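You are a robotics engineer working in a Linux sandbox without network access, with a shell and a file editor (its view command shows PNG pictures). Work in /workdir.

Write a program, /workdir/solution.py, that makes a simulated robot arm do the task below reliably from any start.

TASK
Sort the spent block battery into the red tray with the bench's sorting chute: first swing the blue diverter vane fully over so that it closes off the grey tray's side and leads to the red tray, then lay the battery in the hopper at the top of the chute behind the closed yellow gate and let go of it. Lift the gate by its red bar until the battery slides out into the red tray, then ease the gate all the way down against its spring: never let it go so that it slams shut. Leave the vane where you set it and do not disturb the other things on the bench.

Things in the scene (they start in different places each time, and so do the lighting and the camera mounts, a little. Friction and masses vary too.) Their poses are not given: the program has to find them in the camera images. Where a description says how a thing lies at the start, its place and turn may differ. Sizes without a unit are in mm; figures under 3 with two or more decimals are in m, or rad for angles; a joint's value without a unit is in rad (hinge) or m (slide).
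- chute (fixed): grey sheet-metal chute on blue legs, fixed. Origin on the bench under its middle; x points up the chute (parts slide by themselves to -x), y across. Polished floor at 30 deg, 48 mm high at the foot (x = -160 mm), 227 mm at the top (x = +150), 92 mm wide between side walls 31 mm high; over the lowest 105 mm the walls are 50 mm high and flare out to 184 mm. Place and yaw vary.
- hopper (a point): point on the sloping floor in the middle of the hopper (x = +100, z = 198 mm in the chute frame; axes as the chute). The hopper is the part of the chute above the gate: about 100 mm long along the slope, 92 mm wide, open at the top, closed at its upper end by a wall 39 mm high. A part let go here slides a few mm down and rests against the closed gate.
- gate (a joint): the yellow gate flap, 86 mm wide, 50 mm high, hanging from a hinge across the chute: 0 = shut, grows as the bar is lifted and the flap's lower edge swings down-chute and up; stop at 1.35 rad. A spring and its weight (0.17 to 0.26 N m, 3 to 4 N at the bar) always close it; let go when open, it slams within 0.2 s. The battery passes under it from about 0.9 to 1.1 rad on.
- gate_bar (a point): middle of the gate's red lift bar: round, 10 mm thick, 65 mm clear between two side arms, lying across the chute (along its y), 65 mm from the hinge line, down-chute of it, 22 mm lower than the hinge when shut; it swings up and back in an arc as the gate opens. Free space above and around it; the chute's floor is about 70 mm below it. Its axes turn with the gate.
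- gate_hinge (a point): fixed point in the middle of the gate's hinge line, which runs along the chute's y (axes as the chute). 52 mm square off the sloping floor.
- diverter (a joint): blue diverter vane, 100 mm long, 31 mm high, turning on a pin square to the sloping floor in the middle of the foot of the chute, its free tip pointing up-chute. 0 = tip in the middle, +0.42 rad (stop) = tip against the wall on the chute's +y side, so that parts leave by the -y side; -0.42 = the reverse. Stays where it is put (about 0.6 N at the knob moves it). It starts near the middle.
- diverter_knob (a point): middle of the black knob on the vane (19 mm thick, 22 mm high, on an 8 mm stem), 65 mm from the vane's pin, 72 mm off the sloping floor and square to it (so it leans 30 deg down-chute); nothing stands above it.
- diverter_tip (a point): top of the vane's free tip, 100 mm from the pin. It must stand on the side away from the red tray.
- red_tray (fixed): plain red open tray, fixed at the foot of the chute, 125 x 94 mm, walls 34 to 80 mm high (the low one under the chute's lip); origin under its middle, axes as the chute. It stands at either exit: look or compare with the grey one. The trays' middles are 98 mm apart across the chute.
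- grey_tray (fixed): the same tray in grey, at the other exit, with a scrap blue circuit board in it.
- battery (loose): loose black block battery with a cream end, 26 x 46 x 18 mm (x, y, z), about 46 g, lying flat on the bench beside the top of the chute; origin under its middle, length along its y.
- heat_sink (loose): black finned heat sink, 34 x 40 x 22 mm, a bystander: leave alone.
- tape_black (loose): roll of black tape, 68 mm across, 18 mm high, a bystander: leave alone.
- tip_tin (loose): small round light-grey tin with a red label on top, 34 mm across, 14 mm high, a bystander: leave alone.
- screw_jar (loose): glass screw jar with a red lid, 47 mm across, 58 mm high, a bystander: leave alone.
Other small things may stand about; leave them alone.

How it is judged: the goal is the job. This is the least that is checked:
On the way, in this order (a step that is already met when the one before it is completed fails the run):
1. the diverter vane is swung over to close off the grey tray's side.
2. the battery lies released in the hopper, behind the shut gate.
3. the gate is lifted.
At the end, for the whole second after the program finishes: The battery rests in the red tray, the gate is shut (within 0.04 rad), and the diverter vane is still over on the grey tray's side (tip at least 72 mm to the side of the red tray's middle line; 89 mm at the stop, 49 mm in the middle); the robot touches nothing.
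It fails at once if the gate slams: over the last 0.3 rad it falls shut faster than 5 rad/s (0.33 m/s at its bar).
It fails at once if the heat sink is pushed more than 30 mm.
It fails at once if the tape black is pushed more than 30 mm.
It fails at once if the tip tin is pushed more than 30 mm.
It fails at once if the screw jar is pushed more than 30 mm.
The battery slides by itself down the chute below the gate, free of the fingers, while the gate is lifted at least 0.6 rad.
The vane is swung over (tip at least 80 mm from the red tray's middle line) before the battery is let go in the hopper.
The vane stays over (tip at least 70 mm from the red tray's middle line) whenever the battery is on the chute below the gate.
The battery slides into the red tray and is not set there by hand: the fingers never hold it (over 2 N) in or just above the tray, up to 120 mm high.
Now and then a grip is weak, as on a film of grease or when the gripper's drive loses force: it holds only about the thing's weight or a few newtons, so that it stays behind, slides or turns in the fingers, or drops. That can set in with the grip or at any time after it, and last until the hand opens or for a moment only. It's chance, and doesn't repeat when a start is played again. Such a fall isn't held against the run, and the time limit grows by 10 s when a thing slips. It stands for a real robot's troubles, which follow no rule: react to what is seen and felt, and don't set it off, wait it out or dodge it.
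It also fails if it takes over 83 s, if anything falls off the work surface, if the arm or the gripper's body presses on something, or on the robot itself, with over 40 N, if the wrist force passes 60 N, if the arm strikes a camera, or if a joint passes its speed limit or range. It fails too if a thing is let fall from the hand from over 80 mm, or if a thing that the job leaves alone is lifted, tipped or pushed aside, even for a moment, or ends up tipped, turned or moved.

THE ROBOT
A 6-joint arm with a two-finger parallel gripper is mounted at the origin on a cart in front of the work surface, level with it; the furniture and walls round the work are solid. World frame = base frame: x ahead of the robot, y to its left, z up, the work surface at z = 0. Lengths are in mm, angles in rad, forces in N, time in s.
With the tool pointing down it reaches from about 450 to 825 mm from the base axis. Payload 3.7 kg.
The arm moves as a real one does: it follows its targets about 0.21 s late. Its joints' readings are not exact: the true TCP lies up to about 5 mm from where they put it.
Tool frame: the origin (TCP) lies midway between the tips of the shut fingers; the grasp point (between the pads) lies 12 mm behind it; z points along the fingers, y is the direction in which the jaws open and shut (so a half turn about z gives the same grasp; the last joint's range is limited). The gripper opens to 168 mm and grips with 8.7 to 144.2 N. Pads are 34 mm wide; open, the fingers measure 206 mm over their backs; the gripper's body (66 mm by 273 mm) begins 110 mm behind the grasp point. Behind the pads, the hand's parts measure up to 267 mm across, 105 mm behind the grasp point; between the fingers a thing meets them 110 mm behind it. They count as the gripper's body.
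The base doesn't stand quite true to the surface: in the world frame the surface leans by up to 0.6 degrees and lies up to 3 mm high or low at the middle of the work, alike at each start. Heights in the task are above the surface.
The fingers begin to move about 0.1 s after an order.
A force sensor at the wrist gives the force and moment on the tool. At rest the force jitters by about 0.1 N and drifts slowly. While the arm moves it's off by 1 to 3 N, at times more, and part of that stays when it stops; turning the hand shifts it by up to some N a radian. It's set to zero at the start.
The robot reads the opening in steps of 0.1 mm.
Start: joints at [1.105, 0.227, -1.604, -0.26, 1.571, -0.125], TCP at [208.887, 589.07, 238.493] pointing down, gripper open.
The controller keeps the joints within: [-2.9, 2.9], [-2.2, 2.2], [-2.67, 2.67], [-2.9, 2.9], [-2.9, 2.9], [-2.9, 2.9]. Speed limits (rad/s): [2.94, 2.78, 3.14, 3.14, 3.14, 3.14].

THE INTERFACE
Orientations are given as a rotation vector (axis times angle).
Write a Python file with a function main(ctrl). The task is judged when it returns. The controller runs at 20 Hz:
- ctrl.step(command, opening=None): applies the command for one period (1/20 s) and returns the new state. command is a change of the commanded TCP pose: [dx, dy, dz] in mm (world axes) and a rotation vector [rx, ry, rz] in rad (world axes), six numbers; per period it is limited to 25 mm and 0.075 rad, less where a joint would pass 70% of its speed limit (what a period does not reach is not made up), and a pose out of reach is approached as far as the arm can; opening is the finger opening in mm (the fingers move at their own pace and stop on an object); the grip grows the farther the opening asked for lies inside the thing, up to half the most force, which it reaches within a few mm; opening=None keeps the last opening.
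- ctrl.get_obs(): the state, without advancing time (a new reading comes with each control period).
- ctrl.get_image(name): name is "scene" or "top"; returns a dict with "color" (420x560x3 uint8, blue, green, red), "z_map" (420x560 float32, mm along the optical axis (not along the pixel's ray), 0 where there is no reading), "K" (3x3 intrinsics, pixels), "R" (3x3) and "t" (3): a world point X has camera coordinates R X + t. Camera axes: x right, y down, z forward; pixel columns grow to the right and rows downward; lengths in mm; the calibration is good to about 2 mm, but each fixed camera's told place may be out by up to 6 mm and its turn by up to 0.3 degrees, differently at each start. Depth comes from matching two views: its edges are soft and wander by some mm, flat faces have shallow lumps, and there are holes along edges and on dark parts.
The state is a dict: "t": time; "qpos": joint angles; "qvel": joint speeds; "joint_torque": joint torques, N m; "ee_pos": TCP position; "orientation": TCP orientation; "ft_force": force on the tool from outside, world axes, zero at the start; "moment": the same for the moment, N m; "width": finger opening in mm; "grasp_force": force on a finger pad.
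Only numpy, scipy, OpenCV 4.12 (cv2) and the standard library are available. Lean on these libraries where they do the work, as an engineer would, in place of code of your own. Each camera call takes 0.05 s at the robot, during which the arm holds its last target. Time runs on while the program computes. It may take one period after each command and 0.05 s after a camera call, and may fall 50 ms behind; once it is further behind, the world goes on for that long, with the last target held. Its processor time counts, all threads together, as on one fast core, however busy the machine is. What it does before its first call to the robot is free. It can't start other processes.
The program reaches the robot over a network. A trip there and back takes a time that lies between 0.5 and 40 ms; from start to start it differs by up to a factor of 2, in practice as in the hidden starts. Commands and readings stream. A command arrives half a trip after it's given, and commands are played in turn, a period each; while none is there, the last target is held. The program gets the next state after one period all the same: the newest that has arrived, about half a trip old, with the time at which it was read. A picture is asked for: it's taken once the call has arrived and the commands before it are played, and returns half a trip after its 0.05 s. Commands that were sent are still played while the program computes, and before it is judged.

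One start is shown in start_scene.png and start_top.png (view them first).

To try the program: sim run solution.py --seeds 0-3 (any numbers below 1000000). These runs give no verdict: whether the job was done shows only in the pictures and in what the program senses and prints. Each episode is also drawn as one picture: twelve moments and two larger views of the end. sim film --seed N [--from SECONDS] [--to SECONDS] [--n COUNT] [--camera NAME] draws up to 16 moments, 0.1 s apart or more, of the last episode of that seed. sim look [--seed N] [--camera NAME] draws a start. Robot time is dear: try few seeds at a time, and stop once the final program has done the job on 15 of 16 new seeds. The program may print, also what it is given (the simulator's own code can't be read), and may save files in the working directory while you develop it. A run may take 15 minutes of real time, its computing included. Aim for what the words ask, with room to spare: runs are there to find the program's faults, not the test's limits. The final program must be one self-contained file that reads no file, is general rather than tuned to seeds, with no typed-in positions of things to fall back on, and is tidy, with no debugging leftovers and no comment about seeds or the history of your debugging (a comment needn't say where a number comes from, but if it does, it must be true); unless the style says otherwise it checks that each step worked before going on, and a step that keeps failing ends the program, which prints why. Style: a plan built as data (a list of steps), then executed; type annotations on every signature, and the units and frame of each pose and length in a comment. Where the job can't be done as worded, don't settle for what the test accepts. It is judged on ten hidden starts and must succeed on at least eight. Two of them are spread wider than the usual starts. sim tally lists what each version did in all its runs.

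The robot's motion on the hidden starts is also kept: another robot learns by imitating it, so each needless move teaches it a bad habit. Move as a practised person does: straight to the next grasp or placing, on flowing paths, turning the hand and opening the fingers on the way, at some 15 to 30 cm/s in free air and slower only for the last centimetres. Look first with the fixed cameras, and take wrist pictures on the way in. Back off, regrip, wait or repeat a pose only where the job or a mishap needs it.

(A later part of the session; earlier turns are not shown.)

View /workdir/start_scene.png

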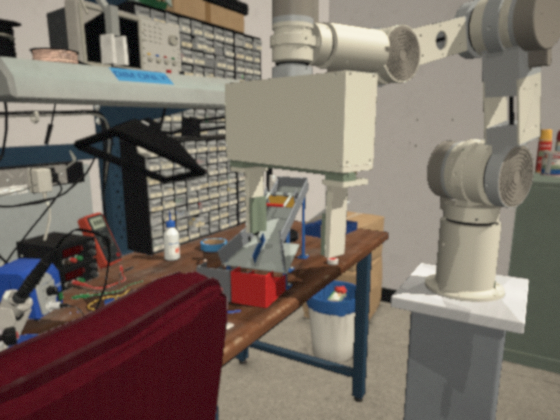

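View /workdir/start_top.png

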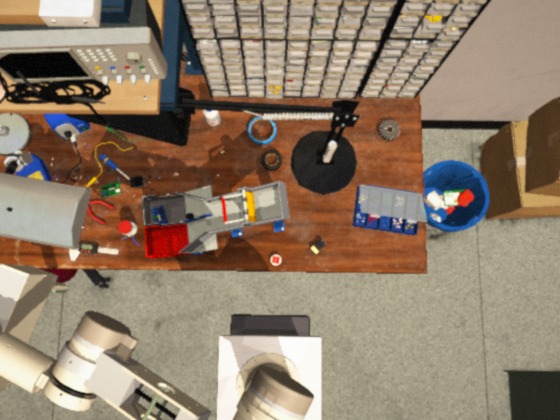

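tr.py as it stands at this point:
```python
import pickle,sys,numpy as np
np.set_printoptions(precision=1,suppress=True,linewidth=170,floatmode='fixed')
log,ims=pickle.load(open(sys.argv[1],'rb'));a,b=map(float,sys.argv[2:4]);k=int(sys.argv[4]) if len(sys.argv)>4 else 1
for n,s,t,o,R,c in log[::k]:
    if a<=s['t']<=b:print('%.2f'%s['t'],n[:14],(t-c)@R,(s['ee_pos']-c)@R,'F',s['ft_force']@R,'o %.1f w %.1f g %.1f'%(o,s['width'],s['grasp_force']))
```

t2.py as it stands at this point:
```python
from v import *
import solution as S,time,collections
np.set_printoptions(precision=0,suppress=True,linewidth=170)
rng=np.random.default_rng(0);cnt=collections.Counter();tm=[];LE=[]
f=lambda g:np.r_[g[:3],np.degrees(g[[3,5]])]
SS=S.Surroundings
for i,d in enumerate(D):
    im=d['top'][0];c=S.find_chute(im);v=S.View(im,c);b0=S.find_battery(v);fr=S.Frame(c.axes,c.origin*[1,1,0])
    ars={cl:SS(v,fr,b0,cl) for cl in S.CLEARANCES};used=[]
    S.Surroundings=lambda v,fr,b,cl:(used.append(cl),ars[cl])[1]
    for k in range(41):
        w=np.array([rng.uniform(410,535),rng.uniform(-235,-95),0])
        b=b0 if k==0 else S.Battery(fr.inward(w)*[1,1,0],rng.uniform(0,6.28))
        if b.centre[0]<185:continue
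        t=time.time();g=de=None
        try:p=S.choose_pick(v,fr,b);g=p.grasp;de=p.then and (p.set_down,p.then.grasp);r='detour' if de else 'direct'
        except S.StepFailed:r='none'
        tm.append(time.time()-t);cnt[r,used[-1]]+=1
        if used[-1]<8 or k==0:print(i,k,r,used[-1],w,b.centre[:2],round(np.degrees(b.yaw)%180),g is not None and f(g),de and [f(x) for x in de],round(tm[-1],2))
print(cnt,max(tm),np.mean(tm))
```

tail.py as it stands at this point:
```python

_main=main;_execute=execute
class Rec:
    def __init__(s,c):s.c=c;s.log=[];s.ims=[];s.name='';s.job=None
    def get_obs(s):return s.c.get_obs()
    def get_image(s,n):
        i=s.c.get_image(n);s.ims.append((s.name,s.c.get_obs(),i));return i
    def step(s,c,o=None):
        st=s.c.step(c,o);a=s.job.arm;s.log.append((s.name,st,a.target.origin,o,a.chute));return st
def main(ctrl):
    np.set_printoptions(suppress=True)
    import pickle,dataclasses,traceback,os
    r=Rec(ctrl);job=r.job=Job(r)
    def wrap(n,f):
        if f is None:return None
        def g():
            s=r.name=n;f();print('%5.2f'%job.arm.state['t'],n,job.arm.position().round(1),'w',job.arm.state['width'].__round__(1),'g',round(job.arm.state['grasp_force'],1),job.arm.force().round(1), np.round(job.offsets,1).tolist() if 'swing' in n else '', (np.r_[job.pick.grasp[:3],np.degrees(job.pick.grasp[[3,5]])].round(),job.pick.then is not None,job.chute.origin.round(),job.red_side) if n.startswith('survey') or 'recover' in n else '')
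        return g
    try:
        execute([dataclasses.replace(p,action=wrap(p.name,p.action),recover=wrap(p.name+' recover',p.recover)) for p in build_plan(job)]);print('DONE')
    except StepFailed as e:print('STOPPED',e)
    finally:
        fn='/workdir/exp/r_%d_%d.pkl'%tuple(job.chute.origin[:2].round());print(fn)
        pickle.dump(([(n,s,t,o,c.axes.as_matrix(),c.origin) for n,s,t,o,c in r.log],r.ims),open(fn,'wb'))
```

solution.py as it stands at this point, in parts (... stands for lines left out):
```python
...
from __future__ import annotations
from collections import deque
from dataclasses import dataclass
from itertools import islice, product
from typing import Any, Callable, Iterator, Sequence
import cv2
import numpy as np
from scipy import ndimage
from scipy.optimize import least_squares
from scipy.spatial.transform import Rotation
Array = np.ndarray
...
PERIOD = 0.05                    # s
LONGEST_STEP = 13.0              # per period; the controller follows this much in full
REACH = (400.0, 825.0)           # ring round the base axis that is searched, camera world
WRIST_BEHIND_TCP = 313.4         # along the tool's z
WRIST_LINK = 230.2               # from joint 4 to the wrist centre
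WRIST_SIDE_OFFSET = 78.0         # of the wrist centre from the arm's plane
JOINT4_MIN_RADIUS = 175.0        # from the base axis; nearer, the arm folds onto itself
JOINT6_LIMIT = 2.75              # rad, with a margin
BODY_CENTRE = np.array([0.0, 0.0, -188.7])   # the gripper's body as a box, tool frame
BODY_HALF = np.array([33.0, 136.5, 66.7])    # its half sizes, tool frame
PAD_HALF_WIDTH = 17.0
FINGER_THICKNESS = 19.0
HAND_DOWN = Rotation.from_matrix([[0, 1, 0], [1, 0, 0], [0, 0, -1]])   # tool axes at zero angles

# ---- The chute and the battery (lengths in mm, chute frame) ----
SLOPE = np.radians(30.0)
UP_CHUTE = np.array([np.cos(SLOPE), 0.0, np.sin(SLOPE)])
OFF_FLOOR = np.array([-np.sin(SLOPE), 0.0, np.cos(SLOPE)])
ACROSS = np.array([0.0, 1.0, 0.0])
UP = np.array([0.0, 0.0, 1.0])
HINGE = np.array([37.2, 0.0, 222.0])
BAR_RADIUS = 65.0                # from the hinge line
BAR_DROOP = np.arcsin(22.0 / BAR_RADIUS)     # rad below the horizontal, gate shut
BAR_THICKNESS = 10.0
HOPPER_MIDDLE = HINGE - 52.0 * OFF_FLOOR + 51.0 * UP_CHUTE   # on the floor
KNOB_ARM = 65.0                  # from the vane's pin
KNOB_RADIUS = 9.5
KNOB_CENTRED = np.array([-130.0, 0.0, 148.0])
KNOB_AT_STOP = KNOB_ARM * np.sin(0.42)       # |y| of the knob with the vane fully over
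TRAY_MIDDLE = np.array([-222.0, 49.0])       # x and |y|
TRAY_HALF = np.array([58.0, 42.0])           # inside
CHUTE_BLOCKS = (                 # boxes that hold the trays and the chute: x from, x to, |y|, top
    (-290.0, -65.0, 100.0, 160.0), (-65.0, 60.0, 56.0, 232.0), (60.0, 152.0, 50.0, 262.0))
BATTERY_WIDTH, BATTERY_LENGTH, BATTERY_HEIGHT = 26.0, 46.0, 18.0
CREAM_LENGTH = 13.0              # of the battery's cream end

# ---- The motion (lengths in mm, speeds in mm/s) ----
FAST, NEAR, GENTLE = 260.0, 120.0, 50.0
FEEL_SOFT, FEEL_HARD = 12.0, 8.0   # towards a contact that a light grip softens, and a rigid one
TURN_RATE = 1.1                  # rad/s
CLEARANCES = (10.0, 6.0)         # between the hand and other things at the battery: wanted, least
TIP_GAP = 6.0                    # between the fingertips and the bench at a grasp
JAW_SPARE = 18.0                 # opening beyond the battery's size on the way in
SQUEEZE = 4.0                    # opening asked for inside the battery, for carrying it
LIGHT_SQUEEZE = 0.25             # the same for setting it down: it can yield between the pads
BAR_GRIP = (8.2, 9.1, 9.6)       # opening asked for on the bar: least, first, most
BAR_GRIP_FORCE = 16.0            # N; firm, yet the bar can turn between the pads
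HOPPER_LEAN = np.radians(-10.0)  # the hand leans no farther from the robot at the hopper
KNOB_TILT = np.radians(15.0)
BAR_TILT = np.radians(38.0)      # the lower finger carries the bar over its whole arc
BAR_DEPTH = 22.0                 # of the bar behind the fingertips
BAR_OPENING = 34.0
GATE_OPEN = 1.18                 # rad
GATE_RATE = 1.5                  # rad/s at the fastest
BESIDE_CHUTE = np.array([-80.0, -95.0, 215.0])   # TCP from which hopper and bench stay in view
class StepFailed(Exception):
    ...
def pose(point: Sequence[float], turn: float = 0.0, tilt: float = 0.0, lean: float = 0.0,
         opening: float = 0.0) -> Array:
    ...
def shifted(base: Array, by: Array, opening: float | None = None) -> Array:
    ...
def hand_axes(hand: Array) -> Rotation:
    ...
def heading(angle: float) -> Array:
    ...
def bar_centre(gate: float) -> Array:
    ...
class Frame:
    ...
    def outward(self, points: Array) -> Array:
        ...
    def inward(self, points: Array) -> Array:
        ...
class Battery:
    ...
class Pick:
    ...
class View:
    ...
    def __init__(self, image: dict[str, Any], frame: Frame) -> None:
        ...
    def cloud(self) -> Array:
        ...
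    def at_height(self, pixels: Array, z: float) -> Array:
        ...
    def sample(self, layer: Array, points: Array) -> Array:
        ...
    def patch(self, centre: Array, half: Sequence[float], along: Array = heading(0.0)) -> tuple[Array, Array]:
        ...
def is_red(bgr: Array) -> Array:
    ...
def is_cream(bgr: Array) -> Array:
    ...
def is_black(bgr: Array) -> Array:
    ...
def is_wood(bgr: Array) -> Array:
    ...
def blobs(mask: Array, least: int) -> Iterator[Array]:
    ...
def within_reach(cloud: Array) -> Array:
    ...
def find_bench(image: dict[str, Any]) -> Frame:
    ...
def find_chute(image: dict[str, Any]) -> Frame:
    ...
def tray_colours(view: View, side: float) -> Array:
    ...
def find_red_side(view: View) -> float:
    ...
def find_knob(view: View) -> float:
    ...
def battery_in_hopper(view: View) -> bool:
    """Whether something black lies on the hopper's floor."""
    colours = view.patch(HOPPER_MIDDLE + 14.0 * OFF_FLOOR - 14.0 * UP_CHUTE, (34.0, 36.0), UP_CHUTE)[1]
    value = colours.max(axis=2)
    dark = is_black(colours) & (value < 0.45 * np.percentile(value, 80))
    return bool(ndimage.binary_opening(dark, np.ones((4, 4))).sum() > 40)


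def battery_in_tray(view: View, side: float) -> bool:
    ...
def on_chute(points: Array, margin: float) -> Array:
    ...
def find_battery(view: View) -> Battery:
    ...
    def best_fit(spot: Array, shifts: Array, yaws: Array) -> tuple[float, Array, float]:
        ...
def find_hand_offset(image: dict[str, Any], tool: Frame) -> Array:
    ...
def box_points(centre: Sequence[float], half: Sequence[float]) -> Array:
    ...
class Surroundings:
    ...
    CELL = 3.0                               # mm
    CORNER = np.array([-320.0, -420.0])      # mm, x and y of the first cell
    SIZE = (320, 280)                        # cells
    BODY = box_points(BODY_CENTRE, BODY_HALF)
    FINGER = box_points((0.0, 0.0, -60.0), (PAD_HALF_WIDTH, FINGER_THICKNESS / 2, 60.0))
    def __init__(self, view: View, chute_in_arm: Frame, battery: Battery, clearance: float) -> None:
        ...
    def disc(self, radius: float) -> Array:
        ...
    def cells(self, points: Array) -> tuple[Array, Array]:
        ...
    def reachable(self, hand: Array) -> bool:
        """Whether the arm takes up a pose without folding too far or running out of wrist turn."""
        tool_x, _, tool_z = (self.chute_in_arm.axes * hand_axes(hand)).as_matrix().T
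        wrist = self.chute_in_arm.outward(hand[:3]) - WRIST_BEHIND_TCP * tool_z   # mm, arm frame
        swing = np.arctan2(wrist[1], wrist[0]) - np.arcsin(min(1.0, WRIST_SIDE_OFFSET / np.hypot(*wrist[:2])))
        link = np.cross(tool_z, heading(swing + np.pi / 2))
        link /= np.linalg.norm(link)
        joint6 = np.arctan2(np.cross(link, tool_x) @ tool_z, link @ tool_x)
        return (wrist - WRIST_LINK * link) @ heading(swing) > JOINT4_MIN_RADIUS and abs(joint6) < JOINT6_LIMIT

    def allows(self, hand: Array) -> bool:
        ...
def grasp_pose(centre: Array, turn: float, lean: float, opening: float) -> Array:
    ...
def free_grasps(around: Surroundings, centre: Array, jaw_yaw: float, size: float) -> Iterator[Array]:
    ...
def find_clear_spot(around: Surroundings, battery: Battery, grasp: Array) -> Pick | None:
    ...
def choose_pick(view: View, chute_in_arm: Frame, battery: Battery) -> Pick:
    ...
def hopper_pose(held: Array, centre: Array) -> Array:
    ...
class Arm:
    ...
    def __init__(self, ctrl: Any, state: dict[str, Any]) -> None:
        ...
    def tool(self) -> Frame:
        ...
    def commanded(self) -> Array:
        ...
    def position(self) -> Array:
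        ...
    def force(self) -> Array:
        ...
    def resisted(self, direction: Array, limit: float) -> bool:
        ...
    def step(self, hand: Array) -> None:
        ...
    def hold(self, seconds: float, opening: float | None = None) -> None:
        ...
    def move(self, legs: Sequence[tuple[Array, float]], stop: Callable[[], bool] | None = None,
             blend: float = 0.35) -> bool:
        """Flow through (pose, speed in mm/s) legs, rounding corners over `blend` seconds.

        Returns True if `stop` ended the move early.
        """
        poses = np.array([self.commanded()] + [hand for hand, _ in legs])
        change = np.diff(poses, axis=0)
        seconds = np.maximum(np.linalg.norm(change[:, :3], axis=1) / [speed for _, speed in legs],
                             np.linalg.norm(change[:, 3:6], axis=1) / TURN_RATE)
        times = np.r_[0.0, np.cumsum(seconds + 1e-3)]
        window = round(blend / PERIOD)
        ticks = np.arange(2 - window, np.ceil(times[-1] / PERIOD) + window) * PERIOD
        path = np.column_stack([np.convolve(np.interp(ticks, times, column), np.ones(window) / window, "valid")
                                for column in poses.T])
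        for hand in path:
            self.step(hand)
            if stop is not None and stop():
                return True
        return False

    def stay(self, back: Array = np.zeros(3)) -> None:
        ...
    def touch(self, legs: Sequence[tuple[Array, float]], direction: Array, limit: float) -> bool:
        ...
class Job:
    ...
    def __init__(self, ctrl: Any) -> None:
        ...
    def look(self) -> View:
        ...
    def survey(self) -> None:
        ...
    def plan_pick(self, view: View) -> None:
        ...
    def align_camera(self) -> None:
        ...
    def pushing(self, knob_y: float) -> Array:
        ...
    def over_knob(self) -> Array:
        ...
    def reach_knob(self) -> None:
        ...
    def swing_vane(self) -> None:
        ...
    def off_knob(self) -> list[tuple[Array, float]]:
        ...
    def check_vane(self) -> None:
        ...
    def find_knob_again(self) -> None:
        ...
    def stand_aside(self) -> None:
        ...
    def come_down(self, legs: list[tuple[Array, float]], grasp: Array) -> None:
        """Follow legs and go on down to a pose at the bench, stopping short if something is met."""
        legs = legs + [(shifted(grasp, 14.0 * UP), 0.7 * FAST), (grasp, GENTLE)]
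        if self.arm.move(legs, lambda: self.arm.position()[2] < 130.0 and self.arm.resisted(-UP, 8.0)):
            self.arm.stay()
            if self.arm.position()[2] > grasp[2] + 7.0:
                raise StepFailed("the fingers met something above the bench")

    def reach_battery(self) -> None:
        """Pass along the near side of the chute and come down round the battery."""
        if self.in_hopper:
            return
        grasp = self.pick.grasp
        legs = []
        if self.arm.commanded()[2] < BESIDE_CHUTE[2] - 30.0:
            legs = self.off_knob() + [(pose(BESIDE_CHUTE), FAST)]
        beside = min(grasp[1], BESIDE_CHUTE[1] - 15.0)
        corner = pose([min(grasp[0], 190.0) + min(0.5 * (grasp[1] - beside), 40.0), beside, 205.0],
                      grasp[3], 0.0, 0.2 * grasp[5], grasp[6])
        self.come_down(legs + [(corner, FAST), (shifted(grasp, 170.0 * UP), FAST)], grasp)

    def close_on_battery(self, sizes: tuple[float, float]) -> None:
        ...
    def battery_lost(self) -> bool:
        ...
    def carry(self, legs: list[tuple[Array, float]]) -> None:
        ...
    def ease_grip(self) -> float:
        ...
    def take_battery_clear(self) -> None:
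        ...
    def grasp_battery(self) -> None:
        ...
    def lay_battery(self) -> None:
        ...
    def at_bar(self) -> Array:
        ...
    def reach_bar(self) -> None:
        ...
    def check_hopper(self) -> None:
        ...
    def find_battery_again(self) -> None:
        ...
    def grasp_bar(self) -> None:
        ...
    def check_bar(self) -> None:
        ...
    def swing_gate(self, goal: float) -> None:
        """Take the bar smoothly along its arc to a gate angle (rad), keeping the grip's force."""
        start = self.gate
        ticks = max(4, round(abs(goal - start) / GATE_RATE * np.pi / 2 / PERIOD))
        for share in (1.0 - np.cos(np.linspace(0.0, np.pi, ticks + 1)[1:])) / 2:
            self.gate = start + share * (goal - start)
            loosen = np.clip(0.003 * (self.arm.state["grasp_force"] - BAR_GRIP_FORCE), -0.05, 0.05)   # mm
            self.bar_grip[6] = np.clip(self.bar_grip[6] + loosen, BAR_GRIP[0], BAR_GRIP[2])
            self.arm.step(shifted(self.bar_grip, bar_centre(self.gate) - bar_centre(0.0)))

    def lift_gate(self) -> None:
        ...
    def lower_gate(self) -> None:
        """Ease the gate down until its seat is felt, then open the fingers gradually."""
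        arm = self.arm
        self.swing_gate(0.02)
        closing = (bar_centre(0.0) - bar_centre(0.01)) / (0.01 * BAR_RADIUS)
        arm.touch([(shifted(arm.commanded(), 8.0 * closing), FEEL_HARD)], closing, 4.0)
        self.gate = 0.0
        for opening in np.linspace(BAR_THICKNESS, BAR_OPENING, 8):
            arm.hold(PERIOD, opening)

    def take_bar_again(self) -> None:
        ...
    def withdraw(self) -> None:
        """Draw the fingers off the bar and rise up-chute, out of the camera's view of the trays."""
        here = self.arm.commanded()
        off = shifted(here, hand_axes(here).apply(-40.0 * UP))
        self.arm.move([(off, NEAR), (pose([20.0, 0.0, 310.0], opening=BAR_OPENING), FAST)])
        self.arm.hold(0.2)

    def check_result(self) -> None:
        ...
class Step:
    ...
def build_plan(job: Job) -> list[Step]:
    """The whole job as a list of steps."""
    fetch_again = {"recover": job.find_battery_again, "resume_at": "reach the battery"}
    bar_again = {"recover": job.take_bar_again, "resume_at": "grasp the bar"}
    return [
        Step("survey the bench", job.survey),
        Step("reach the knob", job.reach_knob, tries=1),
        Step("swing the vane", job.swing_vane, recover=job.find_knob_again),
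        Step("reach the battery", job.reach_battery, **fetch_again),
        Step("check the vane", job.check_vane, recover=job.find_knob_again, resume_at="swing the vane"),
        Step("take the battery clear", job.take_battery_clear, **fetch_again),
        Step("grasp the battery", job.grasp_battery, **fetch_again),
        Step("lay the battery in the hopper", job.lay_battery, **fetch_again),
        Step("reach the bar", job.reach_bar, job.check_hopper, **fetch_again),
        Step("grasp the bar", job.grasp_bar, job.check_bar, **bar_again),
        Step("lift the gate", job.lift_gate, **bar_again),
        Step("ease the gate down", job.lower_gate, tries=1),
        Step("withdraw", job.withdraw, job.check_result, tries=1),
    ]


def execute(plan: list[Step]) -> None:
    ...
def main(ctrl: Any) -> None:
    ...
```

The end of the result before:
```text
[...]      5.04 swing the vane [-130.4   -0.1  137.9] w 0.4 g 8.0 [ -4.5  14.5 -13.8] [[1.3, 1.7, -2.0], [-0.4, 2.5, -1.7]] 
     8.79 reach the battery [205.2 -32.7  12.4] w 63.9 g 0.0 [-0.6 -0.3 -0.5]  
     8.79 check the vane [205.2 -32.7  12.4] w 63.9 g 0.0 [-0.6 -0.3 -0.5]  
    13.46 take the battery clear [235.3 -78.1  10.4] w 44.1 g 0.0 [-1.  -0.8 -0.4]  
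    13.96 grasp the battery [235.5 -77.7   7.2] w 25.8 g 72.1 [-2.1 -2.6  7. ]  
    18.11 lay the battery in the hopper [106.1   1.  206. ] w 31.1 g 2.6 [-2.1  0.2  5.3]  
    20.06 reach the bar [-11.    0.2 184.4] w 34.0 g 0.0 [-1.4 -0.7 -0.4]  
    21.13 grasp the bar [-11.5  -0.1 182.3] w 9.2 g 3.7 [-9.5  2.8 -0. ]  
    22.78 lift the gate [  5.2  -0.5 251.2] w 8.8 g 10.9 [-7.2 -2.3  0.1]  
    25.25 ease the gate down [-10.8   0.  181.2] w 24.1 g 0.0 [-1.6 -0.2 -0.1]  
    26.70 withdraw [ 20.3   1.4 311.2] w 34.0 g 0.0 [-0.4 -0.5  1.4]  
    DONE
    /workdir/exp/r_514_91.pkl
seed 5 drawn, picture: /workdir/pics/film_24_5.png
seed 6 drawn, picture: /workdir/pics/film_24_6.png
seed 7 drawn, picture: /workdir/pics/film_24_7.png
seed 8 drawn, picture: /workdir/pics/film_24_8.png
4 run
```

```bash
cd /workdir; cat > pk.py <<'E'
import pickle,sys,numpy as np,itertools
for fn in sys.argv[1:]:
    log,ims=pickle.load(open(fn,'rb'));out=[]
    for n,g in itertools.groupby(log,lambda r:r[0]):
        g=list(g);F=[np.linalg.norm(r[1]['ft_force']) for r in g];out.append('%s %.0f@%.1f'%(n.split()[0]+n.split()[-1][:3],max(F),g[int(np.argmax(F))][1]['t']))
    print(fn,' | '.join(out))
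E
python3 pk.py exp/r_517_30.pkl exp/r_510_90.pkl exp/r_480_44.pkl exp/r_514_91.pkl;  python3 tr.py exp/r_480_44.pkl 16.3 21 2| cut -c1-6,21-;  python3 tr.py exp/r_480_44.pkl 13.3 14.2 | cut -c1-6,21-
```

View /workdir/pics/film_24_7.png

```text
exp/r_517_30.pkl reachkno 3@2.9 | swingvan 17@5.2 | reachbat 26@5.3 | takecle 7@10.4 | graspbat 5@14.5 | layhop 20@18.3 | reachbar 4@19.6 | graspbar 20@21.1 | liftgat 35@22.3 | easedow 13@23.2 | withdrawwit 3@26.1
exp/r_510_90.pkl reachkno 3@2.5 | swingvan 16@5.2 | reachbat 24@5.3 | graspbat 7@9.6 | layhop 23@13.6 | reachbar 4@14.6 | graspbar 17@16.5 | liftgat 21@17.3 | easedow 12@20.5 | withdrawwit 4@22.1
exp/r_480_44.pkl reachkno 4@2.7 | swingvan 13@5.3 | reachbat 21@5.4 | graspbat 8@9.8 | layhop 17@13.9 | reachbar 5@14.9 | graspbar 23@16.7 | liftgat 35@17.8 | easedow 17@18.7 | withdrawwit 4@21.6
exp/r_514_91.pkl reachkno 3@0.5 | swingvan 14@5.0 | reachbat 21@5.1 | takecle 11@11.1 | graspbat 8@14.0 | layhop 15@18.0 | reachbar 4@19.5 | graspbar 13@20.9 | liftgat 24@21.8 | easedow 14@24.9 | withdrawwit 4@26.1
16.36 [-10.4  -0.0 182.7] [-10.8   0.1 183.3] F [ 0.2 -0.1  0.1] o 15.0 w 18.8 g 0.0
16.46 [-10.4  -0.0 182.7] [-11.0   0.0 183.2] F [-5.8  1.8 -3.2] o 13.0 w 15.9 g 3.1
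16.56 [-12.7  -0.0 180.8] [-11.8  -0.1 182.7] F [-10.9   7.3  -6.9] o 9.1 w 13.9 g 6.4
16.66 [-12.7  -0.0 180.8] [-12.5  -0.2 181.8] F [-18.5  11.8  -7.3] o 9.1 w 11.7 g 8.7
16.76 [-12.7  -0.0 180.8] [-13.4  -0.1 181.0] F [-9.7  6.7 -2.5] o 9.1 w 9.5 g 6.3
16.86 [-12.9  -0.0 181.1] [-13.3  -0.1 180.9] F [-7.9  2.1  1.4] o 9.1 w 9.3 g 11.0
16.96 [-13.6  -0.0 183.4] [-13.3  -0.1 180.9] F [-6.8  0.9  1.2] o 9.1 w 9.3 g 11.5
17.06 [-14.8  -0.0 187.9] [-13.5  -0.1 181.3] F [-6.5  7.4 -6.2] o 9.0 w 9.3 g 13.0
17.16 [-16.0  -0.0 194.3] [-14.0  -0.2 182.8] F [-8.2 10.2 -7.9] o 9.0 w 9.3 g 13.8
17.26 [-16.6  -0.0 202.4] [-15.2  -0.2 186.6] F [-10.3  11.3  -8.9] o 9.0 w 9.3 g 17.5
17.36 [-16.0  -0.0 211.5] [-16.8  -0.2 192.5] F [-13.6  11.5  -8.3] o 9.0 w 9.5 g 21.9
17.46 [-14.0   0.0 220.9] [-18.0  -0.2 200.0] F [-17.6  10.9  -8.7] o 9.1 w 9.6 g 25.1
17.56 [-10.7  -0.0 229.8] [-18.5  -0.1 208.7] F [-21.7   9.6  -6.0] o 9.1 w 9.6 g 25.2
17.66 [ -6.6  -0.0 237.4] [-17.8  -0.1 217.9] F [-25.1   8.2  -2.2] o 9.2 w 9.6 g 23.7
17.76 [ -2.3  -0.0 243.5] [-15.9  -0.1 226.7] F [-31.7   5.1   3.0] o 9.2 w 9.6 g 22.2
17.86 [  1.4   0.0 247.7] [-13.0  -0.0 234.6] F [-27.5   1.8   6.0] o 9.2 w 9.8 g 20.8
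17.96 [  3.9  -0.0 250.2] [ -8.6   0.0 241.1] F [-27.3  -0.8  11.2] o 9.3 w 9.8 g 19.7
18.06 [  4.8   0.0 251.0] [ -4.5   0.1 245.9] F [-24.4  -4.3  13.4] o 9.3 w 9.8 g 18.8
18.16 [  4.8   0.0 251.0] [ -1.4   0.1 248.9] F [-22.3  -6.2  14.0] o 9.3 w 9.8 g 18.0
18.26 [  4.8   0.0 251.0] [  0.1   0.1 250.3] F [-21.5  -6.3  14.8] o 9.3 w 9.8 g 17.8
18.36 [  4.8   0.0 251.0] [  1.4   0.2 250.9] F [-12.4  -4.1  10.5] o 9.3 w 9.6 g 16.0
18.46 [  4.8   0.0 251.0] [  2.6   0.2 251.1] F [-11.2  -3.7   6.9] o 9.3 w 9.6 g 10.9
18.62  [  3.8  -0.0 250.1] [  2.6   0.3 251.1] F [-14.1  -4.5   8.9] o 9.3 w 9.6 g 11.3
18.73  [  1.2  -0.0 247.5] [  2.6   0.3 251.1] F [-14.2  -4.6   9.0] o 9.2 w 9.6 g 11.8
18.82  [ -2.7  -0.0 242.9] [  2.1   0.3 250.6] F [-12.3  -3.5   8.8] o 9.2 w 9.6 g 12.4
18.93  [ -7.2  -0.0 236.5] [  0.1   0.3 248.3] F [-8.8 -4.5  5.2] o 9.2 w 9.5 g 11.0
19.02  [-11.3  -0.0 228.4] [ -3.2   0.3 243.9] F [-7.6 -2.6  1.7] o 9.2 w 9.5 g 7.1
19.12  [-14.5   0.0 219.2] [ -7.0   0.3 237.6] F [-5.1 -0.2 -0.8] o 9.1 w 9.3 g 3.3
19.23  [-16.2  -0.0 209.6] [-10.5   0.3 229.8] F [-3.5 -0.4 -1.8] o 9.0 w 9.2 g 2.4
19.32  [-16.5  -0.0 200.6] [-13.4   0.3 220.9] F [-2.2 -0.0 -2.4] o 8.9 w 9.2 g 3.1
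19.43  [-15.8  -0.0 192.8] [-15.0   0.3 211.6] F [-0.3 -0.2 -2.8] o 8.9 w 9.1 g 3.9
19.52  [-14.6  -0.0 186.9] [-15.5   0.2 202.8] F [-0.7  0.1 -2.9] o 8.8 w 9.1 g 4.7
19.62  [-13.6  -0.0 183.3] [-15.5   0.2 195.2] F [ 1.5  2.3 -2.1] o 8.7 w 8.9 g 5.4
19.73  [-13.2  -0.0 182.1] [-14.9   0.1 189.5] F [ 1.4  3.2 -2.2] o 8.7 w 8.9 g 6.2
19.82  [-13.1  -0.0 181.8] [-14.1   0.1 185.7] F [-0.2  2.6 -2.2] o 8.7 w 8.9 g 7.2
19.93  [-12.9   0.0 181.3] [-13.7   0.1 183.9] F [ 0.4  1.7 -2.0] o 8.7 w 8.9 g 7.4
20.02  [-12.6  -0.0 180.6] [-13.4   0.1 183.0] F [ 1.0  0.5 -1.6] o 8.7 w 8.9 g 7.4
20.12  [-12.4  -0.0 179.8] [-13.2   0.1 182.3] F [ 0.7  0.4 -1.3] o 8.7 w 8.9 g 7.4
20.23  [-12.1   0.0 179.1] [-13.0   0.1 181.4] F [ 0.6  1.1 -0.9] o 8.7 w 8.9 g 7.5
20.32  [-11.8  -0.0 178.3] [-12.7   0.1 180.6] F [ 1.0  1.2 -1.2] o 8.7 w 8.9 g 7.5
20.43  [-11.6  -0.0 177.6] [-12.4   0.2 179.8] F [-0.2 -0.7  1.7] o 8.7 w 8.9 g 7.5
20.52  [-12.5   0.2 180.0] [-12.2   0.3 179.3] F [-0.9 -5.8  8.4] o 8.7 w 8.9 g 7.7
20.62  [-12.5   0.2 180.0] [-12.2   0.3 179.2] F [-1.7 -6.4 10.5] o 13.4 w 8.9 g 7.7
20.73  [-12.5   0.2 180.0] [-12.0   0.0 179.2] F [ 0.2 -0.4  0.0] o 20.3 w 11.2 g 0.0
20.82  [-12.5   0.2 180.0] [-12.0  -0.0 179.5] F [0.1 0.0 0.3] o 27.1 w 17.4 g 0.0
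20.93  [-12.5   0.2 180.0] [-12.1   0.2 180.0] F [ 0.3 -0.2  0.3] o 34.0 w 24.1 g 0.0
13.34  [103.2   0.0 209.7] [100.9  -0.1 213.9] F [ 1.1  0.4 -0.8] o 25.6 w 26.1 g 20.6
13.39  [103.5   0.0 209.2] [101.5  -0.1 212.8] F [ 0.8 -0.4 -0.7] o 25.6 w 26.1 g 20.6
13.44  [103.8   0.0 208.7] [102.0  -0.0 211.9] F [ 0.6  0.1 -0.5] o 25.6 w 26.1 g 20.6
13.49  [104.1   0.0 208.2] [102.4   0.1 211.3] F [ 0.5  0.1 -0.3] o 25.6 w 26.1 g 20.6
13.54  [104.4   0.0 207.6] [102.7   0.1 210.7] F [ 0.6 -0.0 -0.7] o 25.6 w 26.1 g 20.6
13.59  [104.7   0.0 207.1] [103.0   0.2 210.2] F [ 0.5  0.0 -0.6] o 25.6 w 26.1 g 20.6
13.64  [105.0   0.0 206.6] [103.4   0.2 209.7] F [ 0.4 -0.1 -0.4] o 25.6 w 26.1 g 20.6
13.69  [105.3   0.0 206.1] [103.7   0.2 209.1] F [ 0.5 -0.1 -0.3] o 25.6 w 26.1 g 20.6
13.74  [105.6   0.0 205.6] [104.0   0.2 208.5] F [ 0.6 -0.0 -0.5] o 25.6 w 26.1 g 20.6
13.79  [105.9   0.0 205.0] [104.2   0.5 208.3] F [-6.7 -2.8 11.2] o 25.6 w 26.1 g 20.7
13.84  [103.9   0.5 208.8] [104.3   1.0 208.4] F [-7.6 -3.4 12.4] o 25.6 w 26.1 g 20.6
13.89  [103.9   0.5 208.8] [104.3   1.3 208.4] F [-8.7 -3.5 14.5] o 32.8 w 26.1 g 20.6
13.94  [103.9   0.5 208.8] [104.3   1.4 208.4] F [-8.4 -1.9 13.4] o 32.8 w 26.1 g 20.6
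13.99  [103.9   0.5 208.8] [104.5   0.9 208.2] F [-0.4  0.1 -0.4] o 32.8 w 27.9 g 0.1
14.04  [103.9   0.5 208.8] [104.6   0.1 207.7] F [ 0.7 -0.5 -0.4] o 32.8 w 31.1 g 0.1
14.09 [103.5   0.5 209.5] [104.7  -0.1 207.7] F [ 0.3 -0.2 -0.4] o 32.8 w 32.3 g 0.1
14.14 [102.6   0.5 211.0] [104.6   0.0 208.0] F [ 0.4 -0.1 -0.1] o 32.8 w 32.7 g 0.1
14.19 [101.4   0.5 213.2] [104.5   0.1 208.3] F [0.7 0.0 0.0] o 32.8 w 32.8 g 0.1
```

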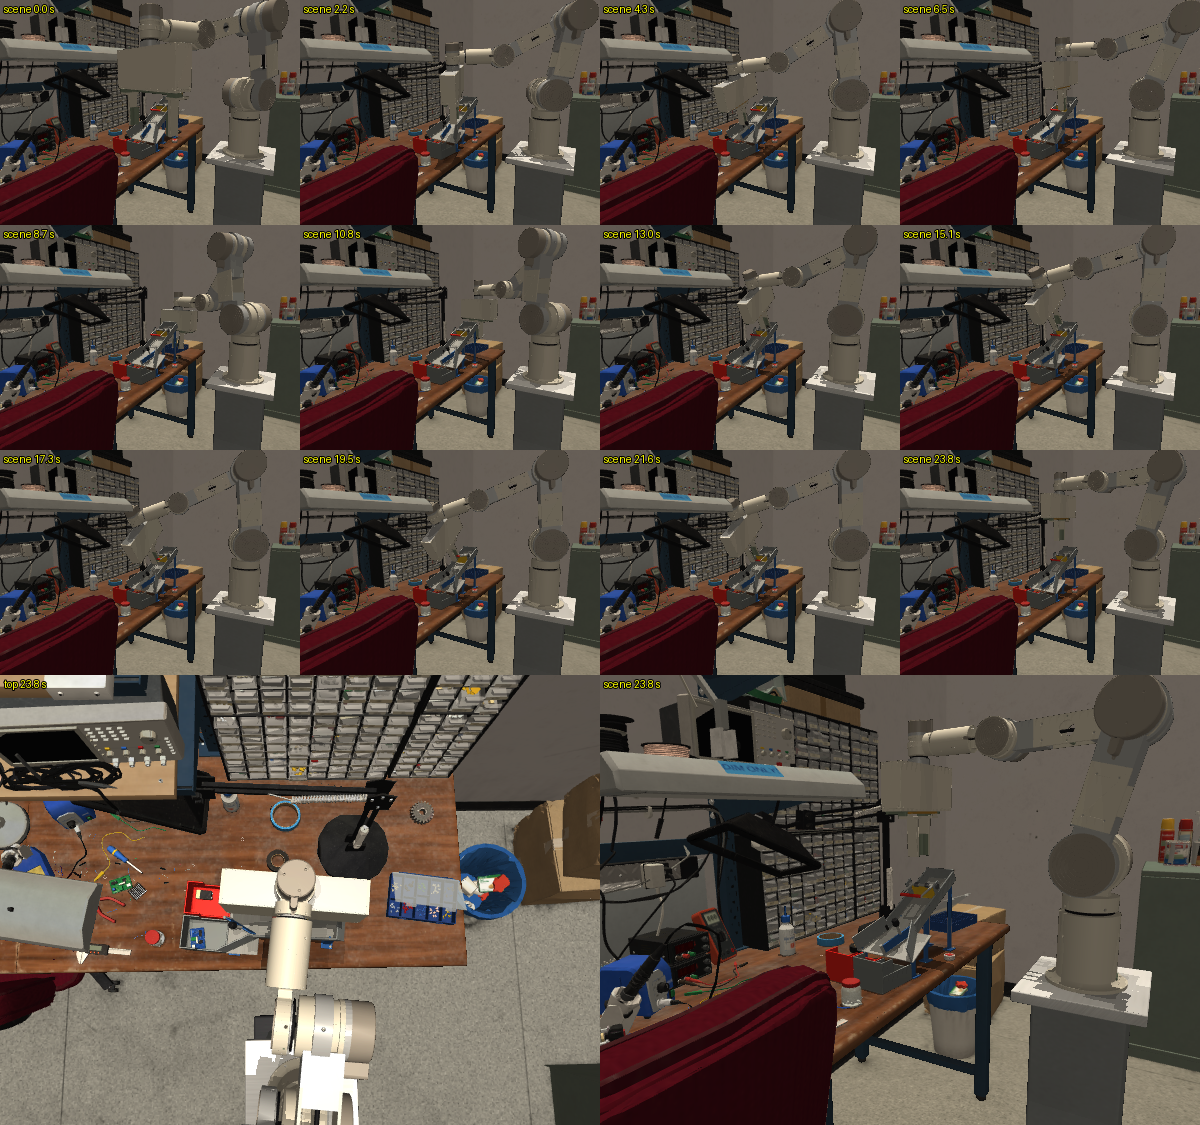

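```bash
cd /workdir; python3 - <<'E'
s=open('solution.py').read()
def rep(a,b):
    global s
    assert s.count(a)==1,(s.count(a),a);s=s.replace(a,b)
rep("-188.7])","-188.0])");rep("136.5, 66.7])","136.5, 66.0])")
rep("BAR_GRIP_FORCE = 16.0","BAR_GRIP_FORCE = 13.0")
rep('''        start = self.gate
''','''        start = self.gate
        roll = hand_axes(self.bar_grip).apply(-BAR_THICKNESS / 2 * UP)   # mm/rad: the bar rolls on the lower pad
''')
rep("bar_centre(self.gate) - bar_centre(0.0)))","bar_centre(self.gate) - bar_centre(0.0) + self.gate * roll))")
rep("TURN_RATE = 1.1 ","WRIST_SPEED = 290.0              # of the wrist centre, which swings wide when the hand leans\nTURN_RATE = 1.1 ")
rep('''        seconds = np.maximum(np.linalg.norm(change[:, :3], axis=1) / [speed for _, speed in legs],
                             np.linalg.norm(change[:, 3:6], axis=1) / TURN_RATE)
''','''        wrists = [hand[:3] - hand_axes(hand).apply(WRIST_BEHIND_TCP * UP) for hand in poses]   # mm
        seconds = np.max([np.linalg.norm(change[:, :3], axis=1) / [speed for _, speed in legs],
                          np.linalg.norm(np.diff(wrists, axis=0), axis=1) / WRIST_SPEED,
                          np.linalg.norm(change[:, 3:6], axis=1) / TURN_RATE], axis=0)
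''')
rep("pose([20.0, 0.0, 310.0]","pose([60.0, 0.0, 315.0]")
rep("self.swing_gate(0.02)","self.swing_gate(0.0)")
open('solution.py','w').write(s)
E
python3 t4.py 2 > o.txt &
cat > t5.py <<'E'
import pickle,glob,numpy as np,cv2,solution as S,sys,os
from scipy import ndimage
T=[]
for fn in sorted(glob.glob('exp/r_*.pkl'),key=os.path.getmtime)[-int(sys.argv[1]):]:
    log,ims=pickle.load(open(fn,'rb'));c=S.find_chute(ims[0][2]);v0=S.View(ims[0][2],c);side=S.find_red_side(v0);out=[];row=[]
    def hop(v):
        col=v.patch(S.HOPPER_MIDDLE+14*S.OFF_FLOOR-14*S.UP_CHUTE,(34.,36.),S.UP_CHUTE)[1];val=col.max(2)
        d=S.is_black(col)&(val<.45*np.percentile(val,80));row.append(cv2.resize(v.patch(S.HOPPER_MIDDLE+14*S.OFF_FLOOR-14*S.UP_CHUTE,(60.,60.),S.UP_CHUTE)[1],(160,160)));return ndimage.binary_opening(d,np.ones((4,4))).sum()
    def tray(v):
        col=S.tray_colours(v,side);row.append(cv2.resize(col,(160,160)));return ndimage.binary_opening(S.is_black(col)|S.is_cream(col),np.ones((3,3))).sum()
    out.append('h0 %d t0 %d'%(hop(v0),tray(v0)))
    for n,o,im in ims[1:]:
        v=S.View(im,c)
        if n in('reach the bar','lift the gate'):out.append('%s %d'%(n[:5],hop(v)))
        if n=='withdraw':out.append('tray %d'%tray(v))
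        if n=='check the vane':out.append('knob %.1f'%(-side*S.find_knob(v)));row.append(cv2.resize(v.patch(S.KNOB_CENTRED,(60,60))[1],(160,160)))
    print(fn,out);T.append(np.hstack((row+[row[0]*0]*6)[:6]))
if len(T)%2:T.append(T[0]*0)
cv2.imwrite('a.png',np.hstack([np.vstack(T[::2]),np.vstack(T[1::2])]))
E
python3 t5.py 8; wait;  grep -A2 -E "speed|fold|rot|step" o.txt
```

View /workdir/a.png

```text
exp/r_554_101.pkl ['h0 0 t0 27', 'reach 160', 'lift  0', 'tray 229']
exp/r_561_80.pkl ['h0 0 t0 0', 'knob 24.4', 'reach 169', 'lift  0', 'tray 222']
exp/r_515_73.pkl ['h0 0 t0 12', 'knob 25.1', 'reach 175', 'lift  0', 'tray 213']
exp/r_547_74.pkl ['h0 0 t0 26', 'knob 24.1', 'reach 227', 'lift  0', 'tray 114']
exp/r_510_90.pkl ['h0 0 t0 0', 'knob 25.6', 'reach 165', 'lift  0', 'tray 99']
exp/r_480_44.pkl ['h0 0 t0 0', 'knob 26.8', 'reach 200', 'lift  0', 'tray 283']
exp/r_517_30.pkl ['h0 0 t0 0', 'knob 28.7', 'reach 146', 'lift  0', 'tray 277']
exp/r_514_91.pkl ['h0 0 t0 0', 'knob 26.2', 'reach 160', 'lift  0', 'tray 244']
('reach_battery', 'speed') 125
     (-18, 1, 4, [256.0, -69.0, -15.0, 30.0], [239.0, -84.0, 192.0])
     (-9, 1, 9, [263.0, -87.0, -19.0, 25.0], [242.0, -95.0, 189.0])
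--
('reach_bar', 'speed') 125
     (11, 6, 4, [233.0, 12.0, 24.0, 30.0], [37.0, 9.0, 266.0])
     (11, 10, 11, [256.0, 9.0, 19.0, 30.0], [37.0, 9.0, 266.0])
```

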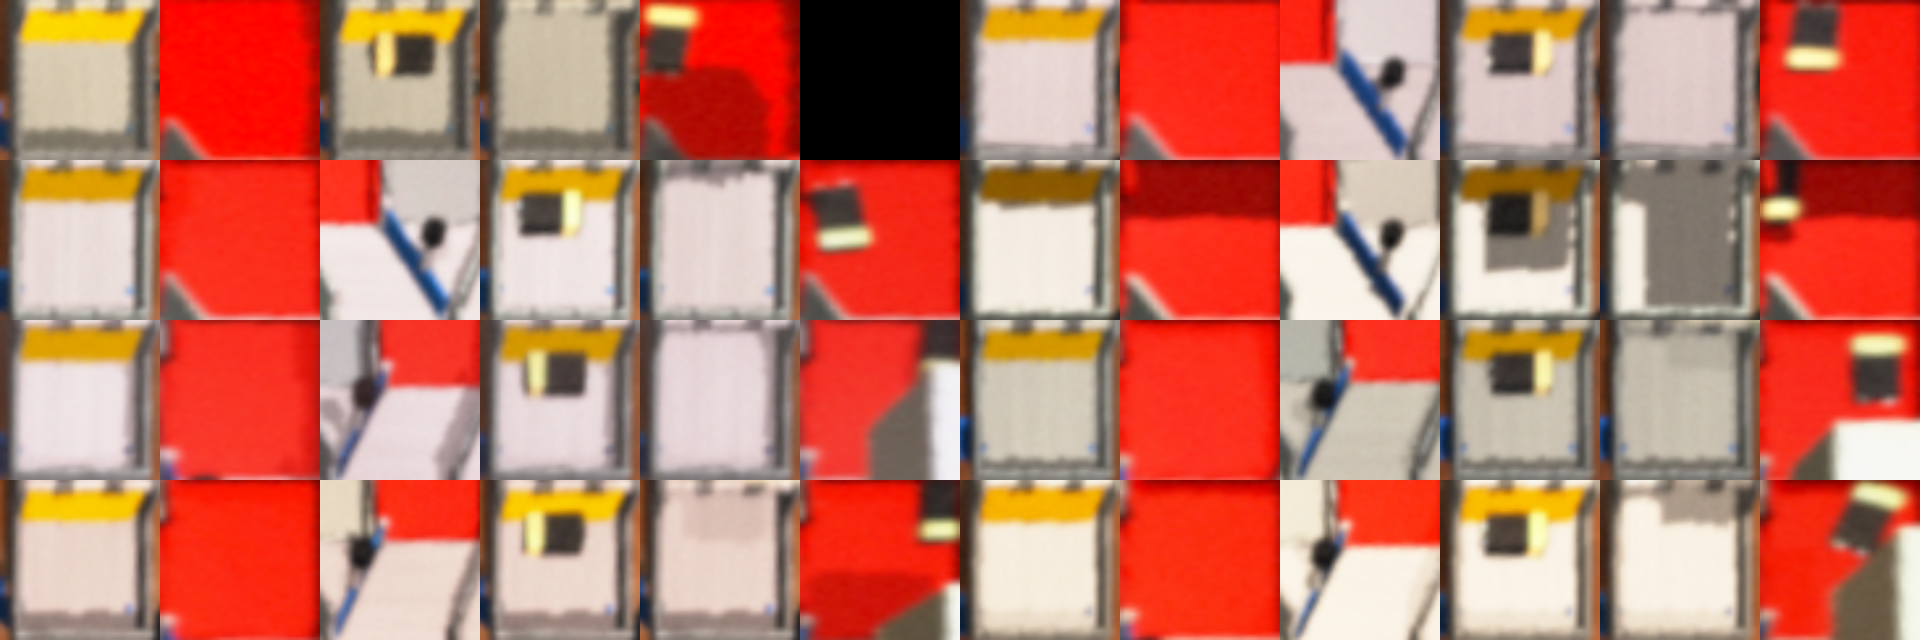

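```bash
cd /workdir; python3 - <<'E'
s=open('solution.py').read()
def rep(a,b):
    global s
    assert s.count(a)==1,(s.count(a),a);s=s.replace(a,b)
rep("TRAY_MIDDLE = np.array([-222.0, 49.0])       # x and |y|\nTRAY_HALF = np.array([58.0, 42.0])           # inside","TRAY_MIDDLE = np.array([-238.0, 49.0])       # x and |y| of the part of a tray that is open to view\nTRAY_HALF = np.array([44.0, 42.0])           # its half sizes")
rep('''    """Whether something black lies on the hopper's floor."""''','''    """Whether a black patch, smaller than a shadow of the hand, lies on the hopper's floor."""''')
rep("(value < 0.45 * np.percentile(value, 80))","(value < 0.5 * ndimage.grey_closing(value, size=(23, 23)))")
rep('''        legs = legs + [(shifted(grasp, 14.0 * UP), 0.7 * FAST), (grasp, GENTLE)]''','''        legs = legs + [(shifted(grasp, 14.0 * UP), 0.7 * FAST * np.cos(grasp[5])), (grasp, GENTLE)]''')
rep('''        self.come_down(legs + [(corner, FAST), (shifted(grasp, 170.0 * UP), FAST)], grasp)''','''        self.come_down(legs + [(corner, FAST), (shifted(grasp, 170.0 * UP), FAST * (1.0 - abs(grasp[5])))], grasp)''')
rep('''        return (wrist - WRIST_LINK * link) @ heading(swing) > JOINT4_MIN_RADIUS and abs(joint6) < JOINT6_LIMIT''','''        radius = (wrist - WRIST_LINK * link) @ heading(swing)                     # mm, of joint 4
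        return radius > JOINT4_MIN_RADIUS + 60.0 * abs(hand[5]) and abs(joint6) < JOINT6_LIMIT''')
rep("pose([60.0, 0.0, 315.0]","pose([65.0, 0.0, 315.0]")
open('solution.py','w').write(s)
t=open('t5.py').read()
t=t.replace("val<.45*np.percentile(val,80)","val<.5*ndimage.grey_closing(val,size=(23,23))")
open('t5.py','w').write(t)
t=open('tail.py').read()
t=t.replace("        st=s.c.step(c,o);","""        if s.name.startswith('lay') and s.job.arm.position()[2]>45 and getattr(s,'inj',0)<4:s.inj=getattr(s,'inj',0)+1;o+=12
        st=s.c.step(c,o);""").replace(">45",">14")
open('tail_drop.py','w').write(t)
E
python3 t4.py 2 > o.txt & python3 t5.py 8; python3 t2.py | tail -1; wait; grep -A2 -E "speed|fold|rot|step" o.txt; cat solution.py tail_drop.py > dev.py; sim run dev.py --seeds 9
```

```text
exp/r_554_101.pkl ['h0 0 t0 0', 'reach 160', 'lift  0', 'tray 179']
exp/r_561_80.pkl ['h0 0 t0 0', 'knob 24.4', 'reach 169', 'lift  0', 'tray 192']
exp/r_515_73.pkl ['h0 0 t0 0', 'knob 25.1', 'reach 175', 'lift  0', 'tray 172']
exp/r_547_74.pkl ['h0 0 t0 0', 'knob 24.1', 'reach 227', 'lift  0', 'tray 85']
exp/r_510_90.pkl ['h0 0 t0 0', 'knob 25.6', 'reach 165', 'lift  0', 'tray 99']
exp/r_480_44.pkl ['h0 0 t0 0', 'knob 26.8', 'reach 200', 'lift  0', 'tray 214']
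exp/r_517_30.pkl ['h0 0 t0 0', 'knob 28.7', 'reach 146', 'lift  0', 'tray 165']
exp/r_514_91.pkl ['h0 0 t0 0', 'knob 26.2', 'reach 160', 'lift  0', 'tray 214']
Counter({('direct', 10.0): 345, ('detour', 10.0): 54, ('detour', 6.0): 7, ('none', 6.0): 4, ('direct', 6.0): 2}) 0.46041035652160645 0.017424191086037644
('reach_battery', 'speed') 125
     (12, 7, 0, [227.0, -11.0, 76.0, 0.0], [79.0, -103.0, 210.0])
     (14, 6, 7, [197.0, 12.0, 73.0, 10.0], [106.0, -104.0, 209.0])
--
('reach_bar', 'speed') 125
     (11, 10, 11, [256.0, 9.0, 19.0, 30.0], [37.0, 9.0, 266.0])
     (20, 3, 4, [199.0, -87.0, 113.0, 25.0], [29.0, 7.0, 260.0])
seed 9: ran (31.41 s, 0.13 s of it while the program computed)
  peaks (forces smoothed over 0.04 s; joint_speed as a share of its limit): {'wrist_N': 22.34, 'joint_speed': 0.51}
  printed:
     0.00 survey the bench [-516.  -306.7  243.6] w 168.0 g 0.0 [0. 0. 0.]  (array([ 240., -147.,    6.,   60.,    0.]), False, array([561., 100.,   8.]), 1.0)
     3.14 reach the knob [-140.4   34.7  181.3] w 0.4 g 0.0 [ 0.4  0.  -0.4]  
     5.41 swing the vane [-128.8    0.9  138.6] w 0.4 g 8.6 [ -1.6  17.1 -14.7] [[4.9, 7.5, 3.8], [8.4, 5.2, 5.5]] 
     9.11 reach the battery [ 239.9 -146.3   10.8] w 43.9 g 0.0 [ 0.4 -0.6 -0.7]  
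     9.11 check the vane [ 239.9 -146.3   10.8] w 43.9 g 0.0 [ 0.4 -0.6 -0.7]  
     9.11 take the battery clear [ 239.9 -146.3   10.8] w 43.9 g 0.0 [ 0.4 -0.6 -0.7]  
     9.68 grasp the battery [ 240.5 -146.4    7.2] w 25.8 g 72.1 [-0.7 -1.5  6.7]  
    lay the battery in the hopper: the battery slipped out of the fingers
    13.13 lay the battery in the hopper recover [-78.3 -96.1 214.2] w 0.4 g 0.0 [ 0.1 -1.   0.1]  (array([ 243., -143.,    6.,   58.,    0.]), False, array([561., 100.,   8.]), 1.0)
    16.02 reach the battery [ 242.9 -143.    11.3] w 43.9 g 0.0 [ 0.3 -0.2 -0.7]  
    16.02 check the vane [ 242.9 -143.    11.3] w 43.9 g 0.0 [ 0.3 -0.2 -0.7]  
    16.02 take the battery clear [ 242.9 -143.    11.3] w 43.9 g 0.0 [ 0.3 -0.2 -0.7]  
    16.61 grasp the battery [ 243.  -142.3    7.2] w 25.8 g 72.1 [-0.8 -1.6  6.9]  
    21.06 lay the battery in the hopper [104.3   0.  207.9] w 30.8 g 0.1 [-0.1 -0.8 -0.7]  
    23.06 reach the bar [-11.    0.1 184.6] w 34.0 g 0.0 [ 0.9 -0.7  0.1]  
    23.93 grasp the bar [-13.   -0.5 180.5] w 9.3 g 3.8 [-6.   0.5  1.1]  
    25.58 lift the gate [  1.9  -1.1 254.2] w 9.8 g 24.9 [  9.8   2.3 -16.2]  
    27.97 ease the gate down [-11.6   1.  180.9] w 23.5 g 0.0 [ 0.3 -0.6  0.3]  
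    30.02 withdraw [ 64.7   0.1 315.4] w 34.0 g 0.0 [ 0.9 -0.4  0. ]  
    DONE
    /workdir/exp/r_561_100.pkl
seed 9 drawn, picture: /workdir/pics/film_25_9.png
1 run
```

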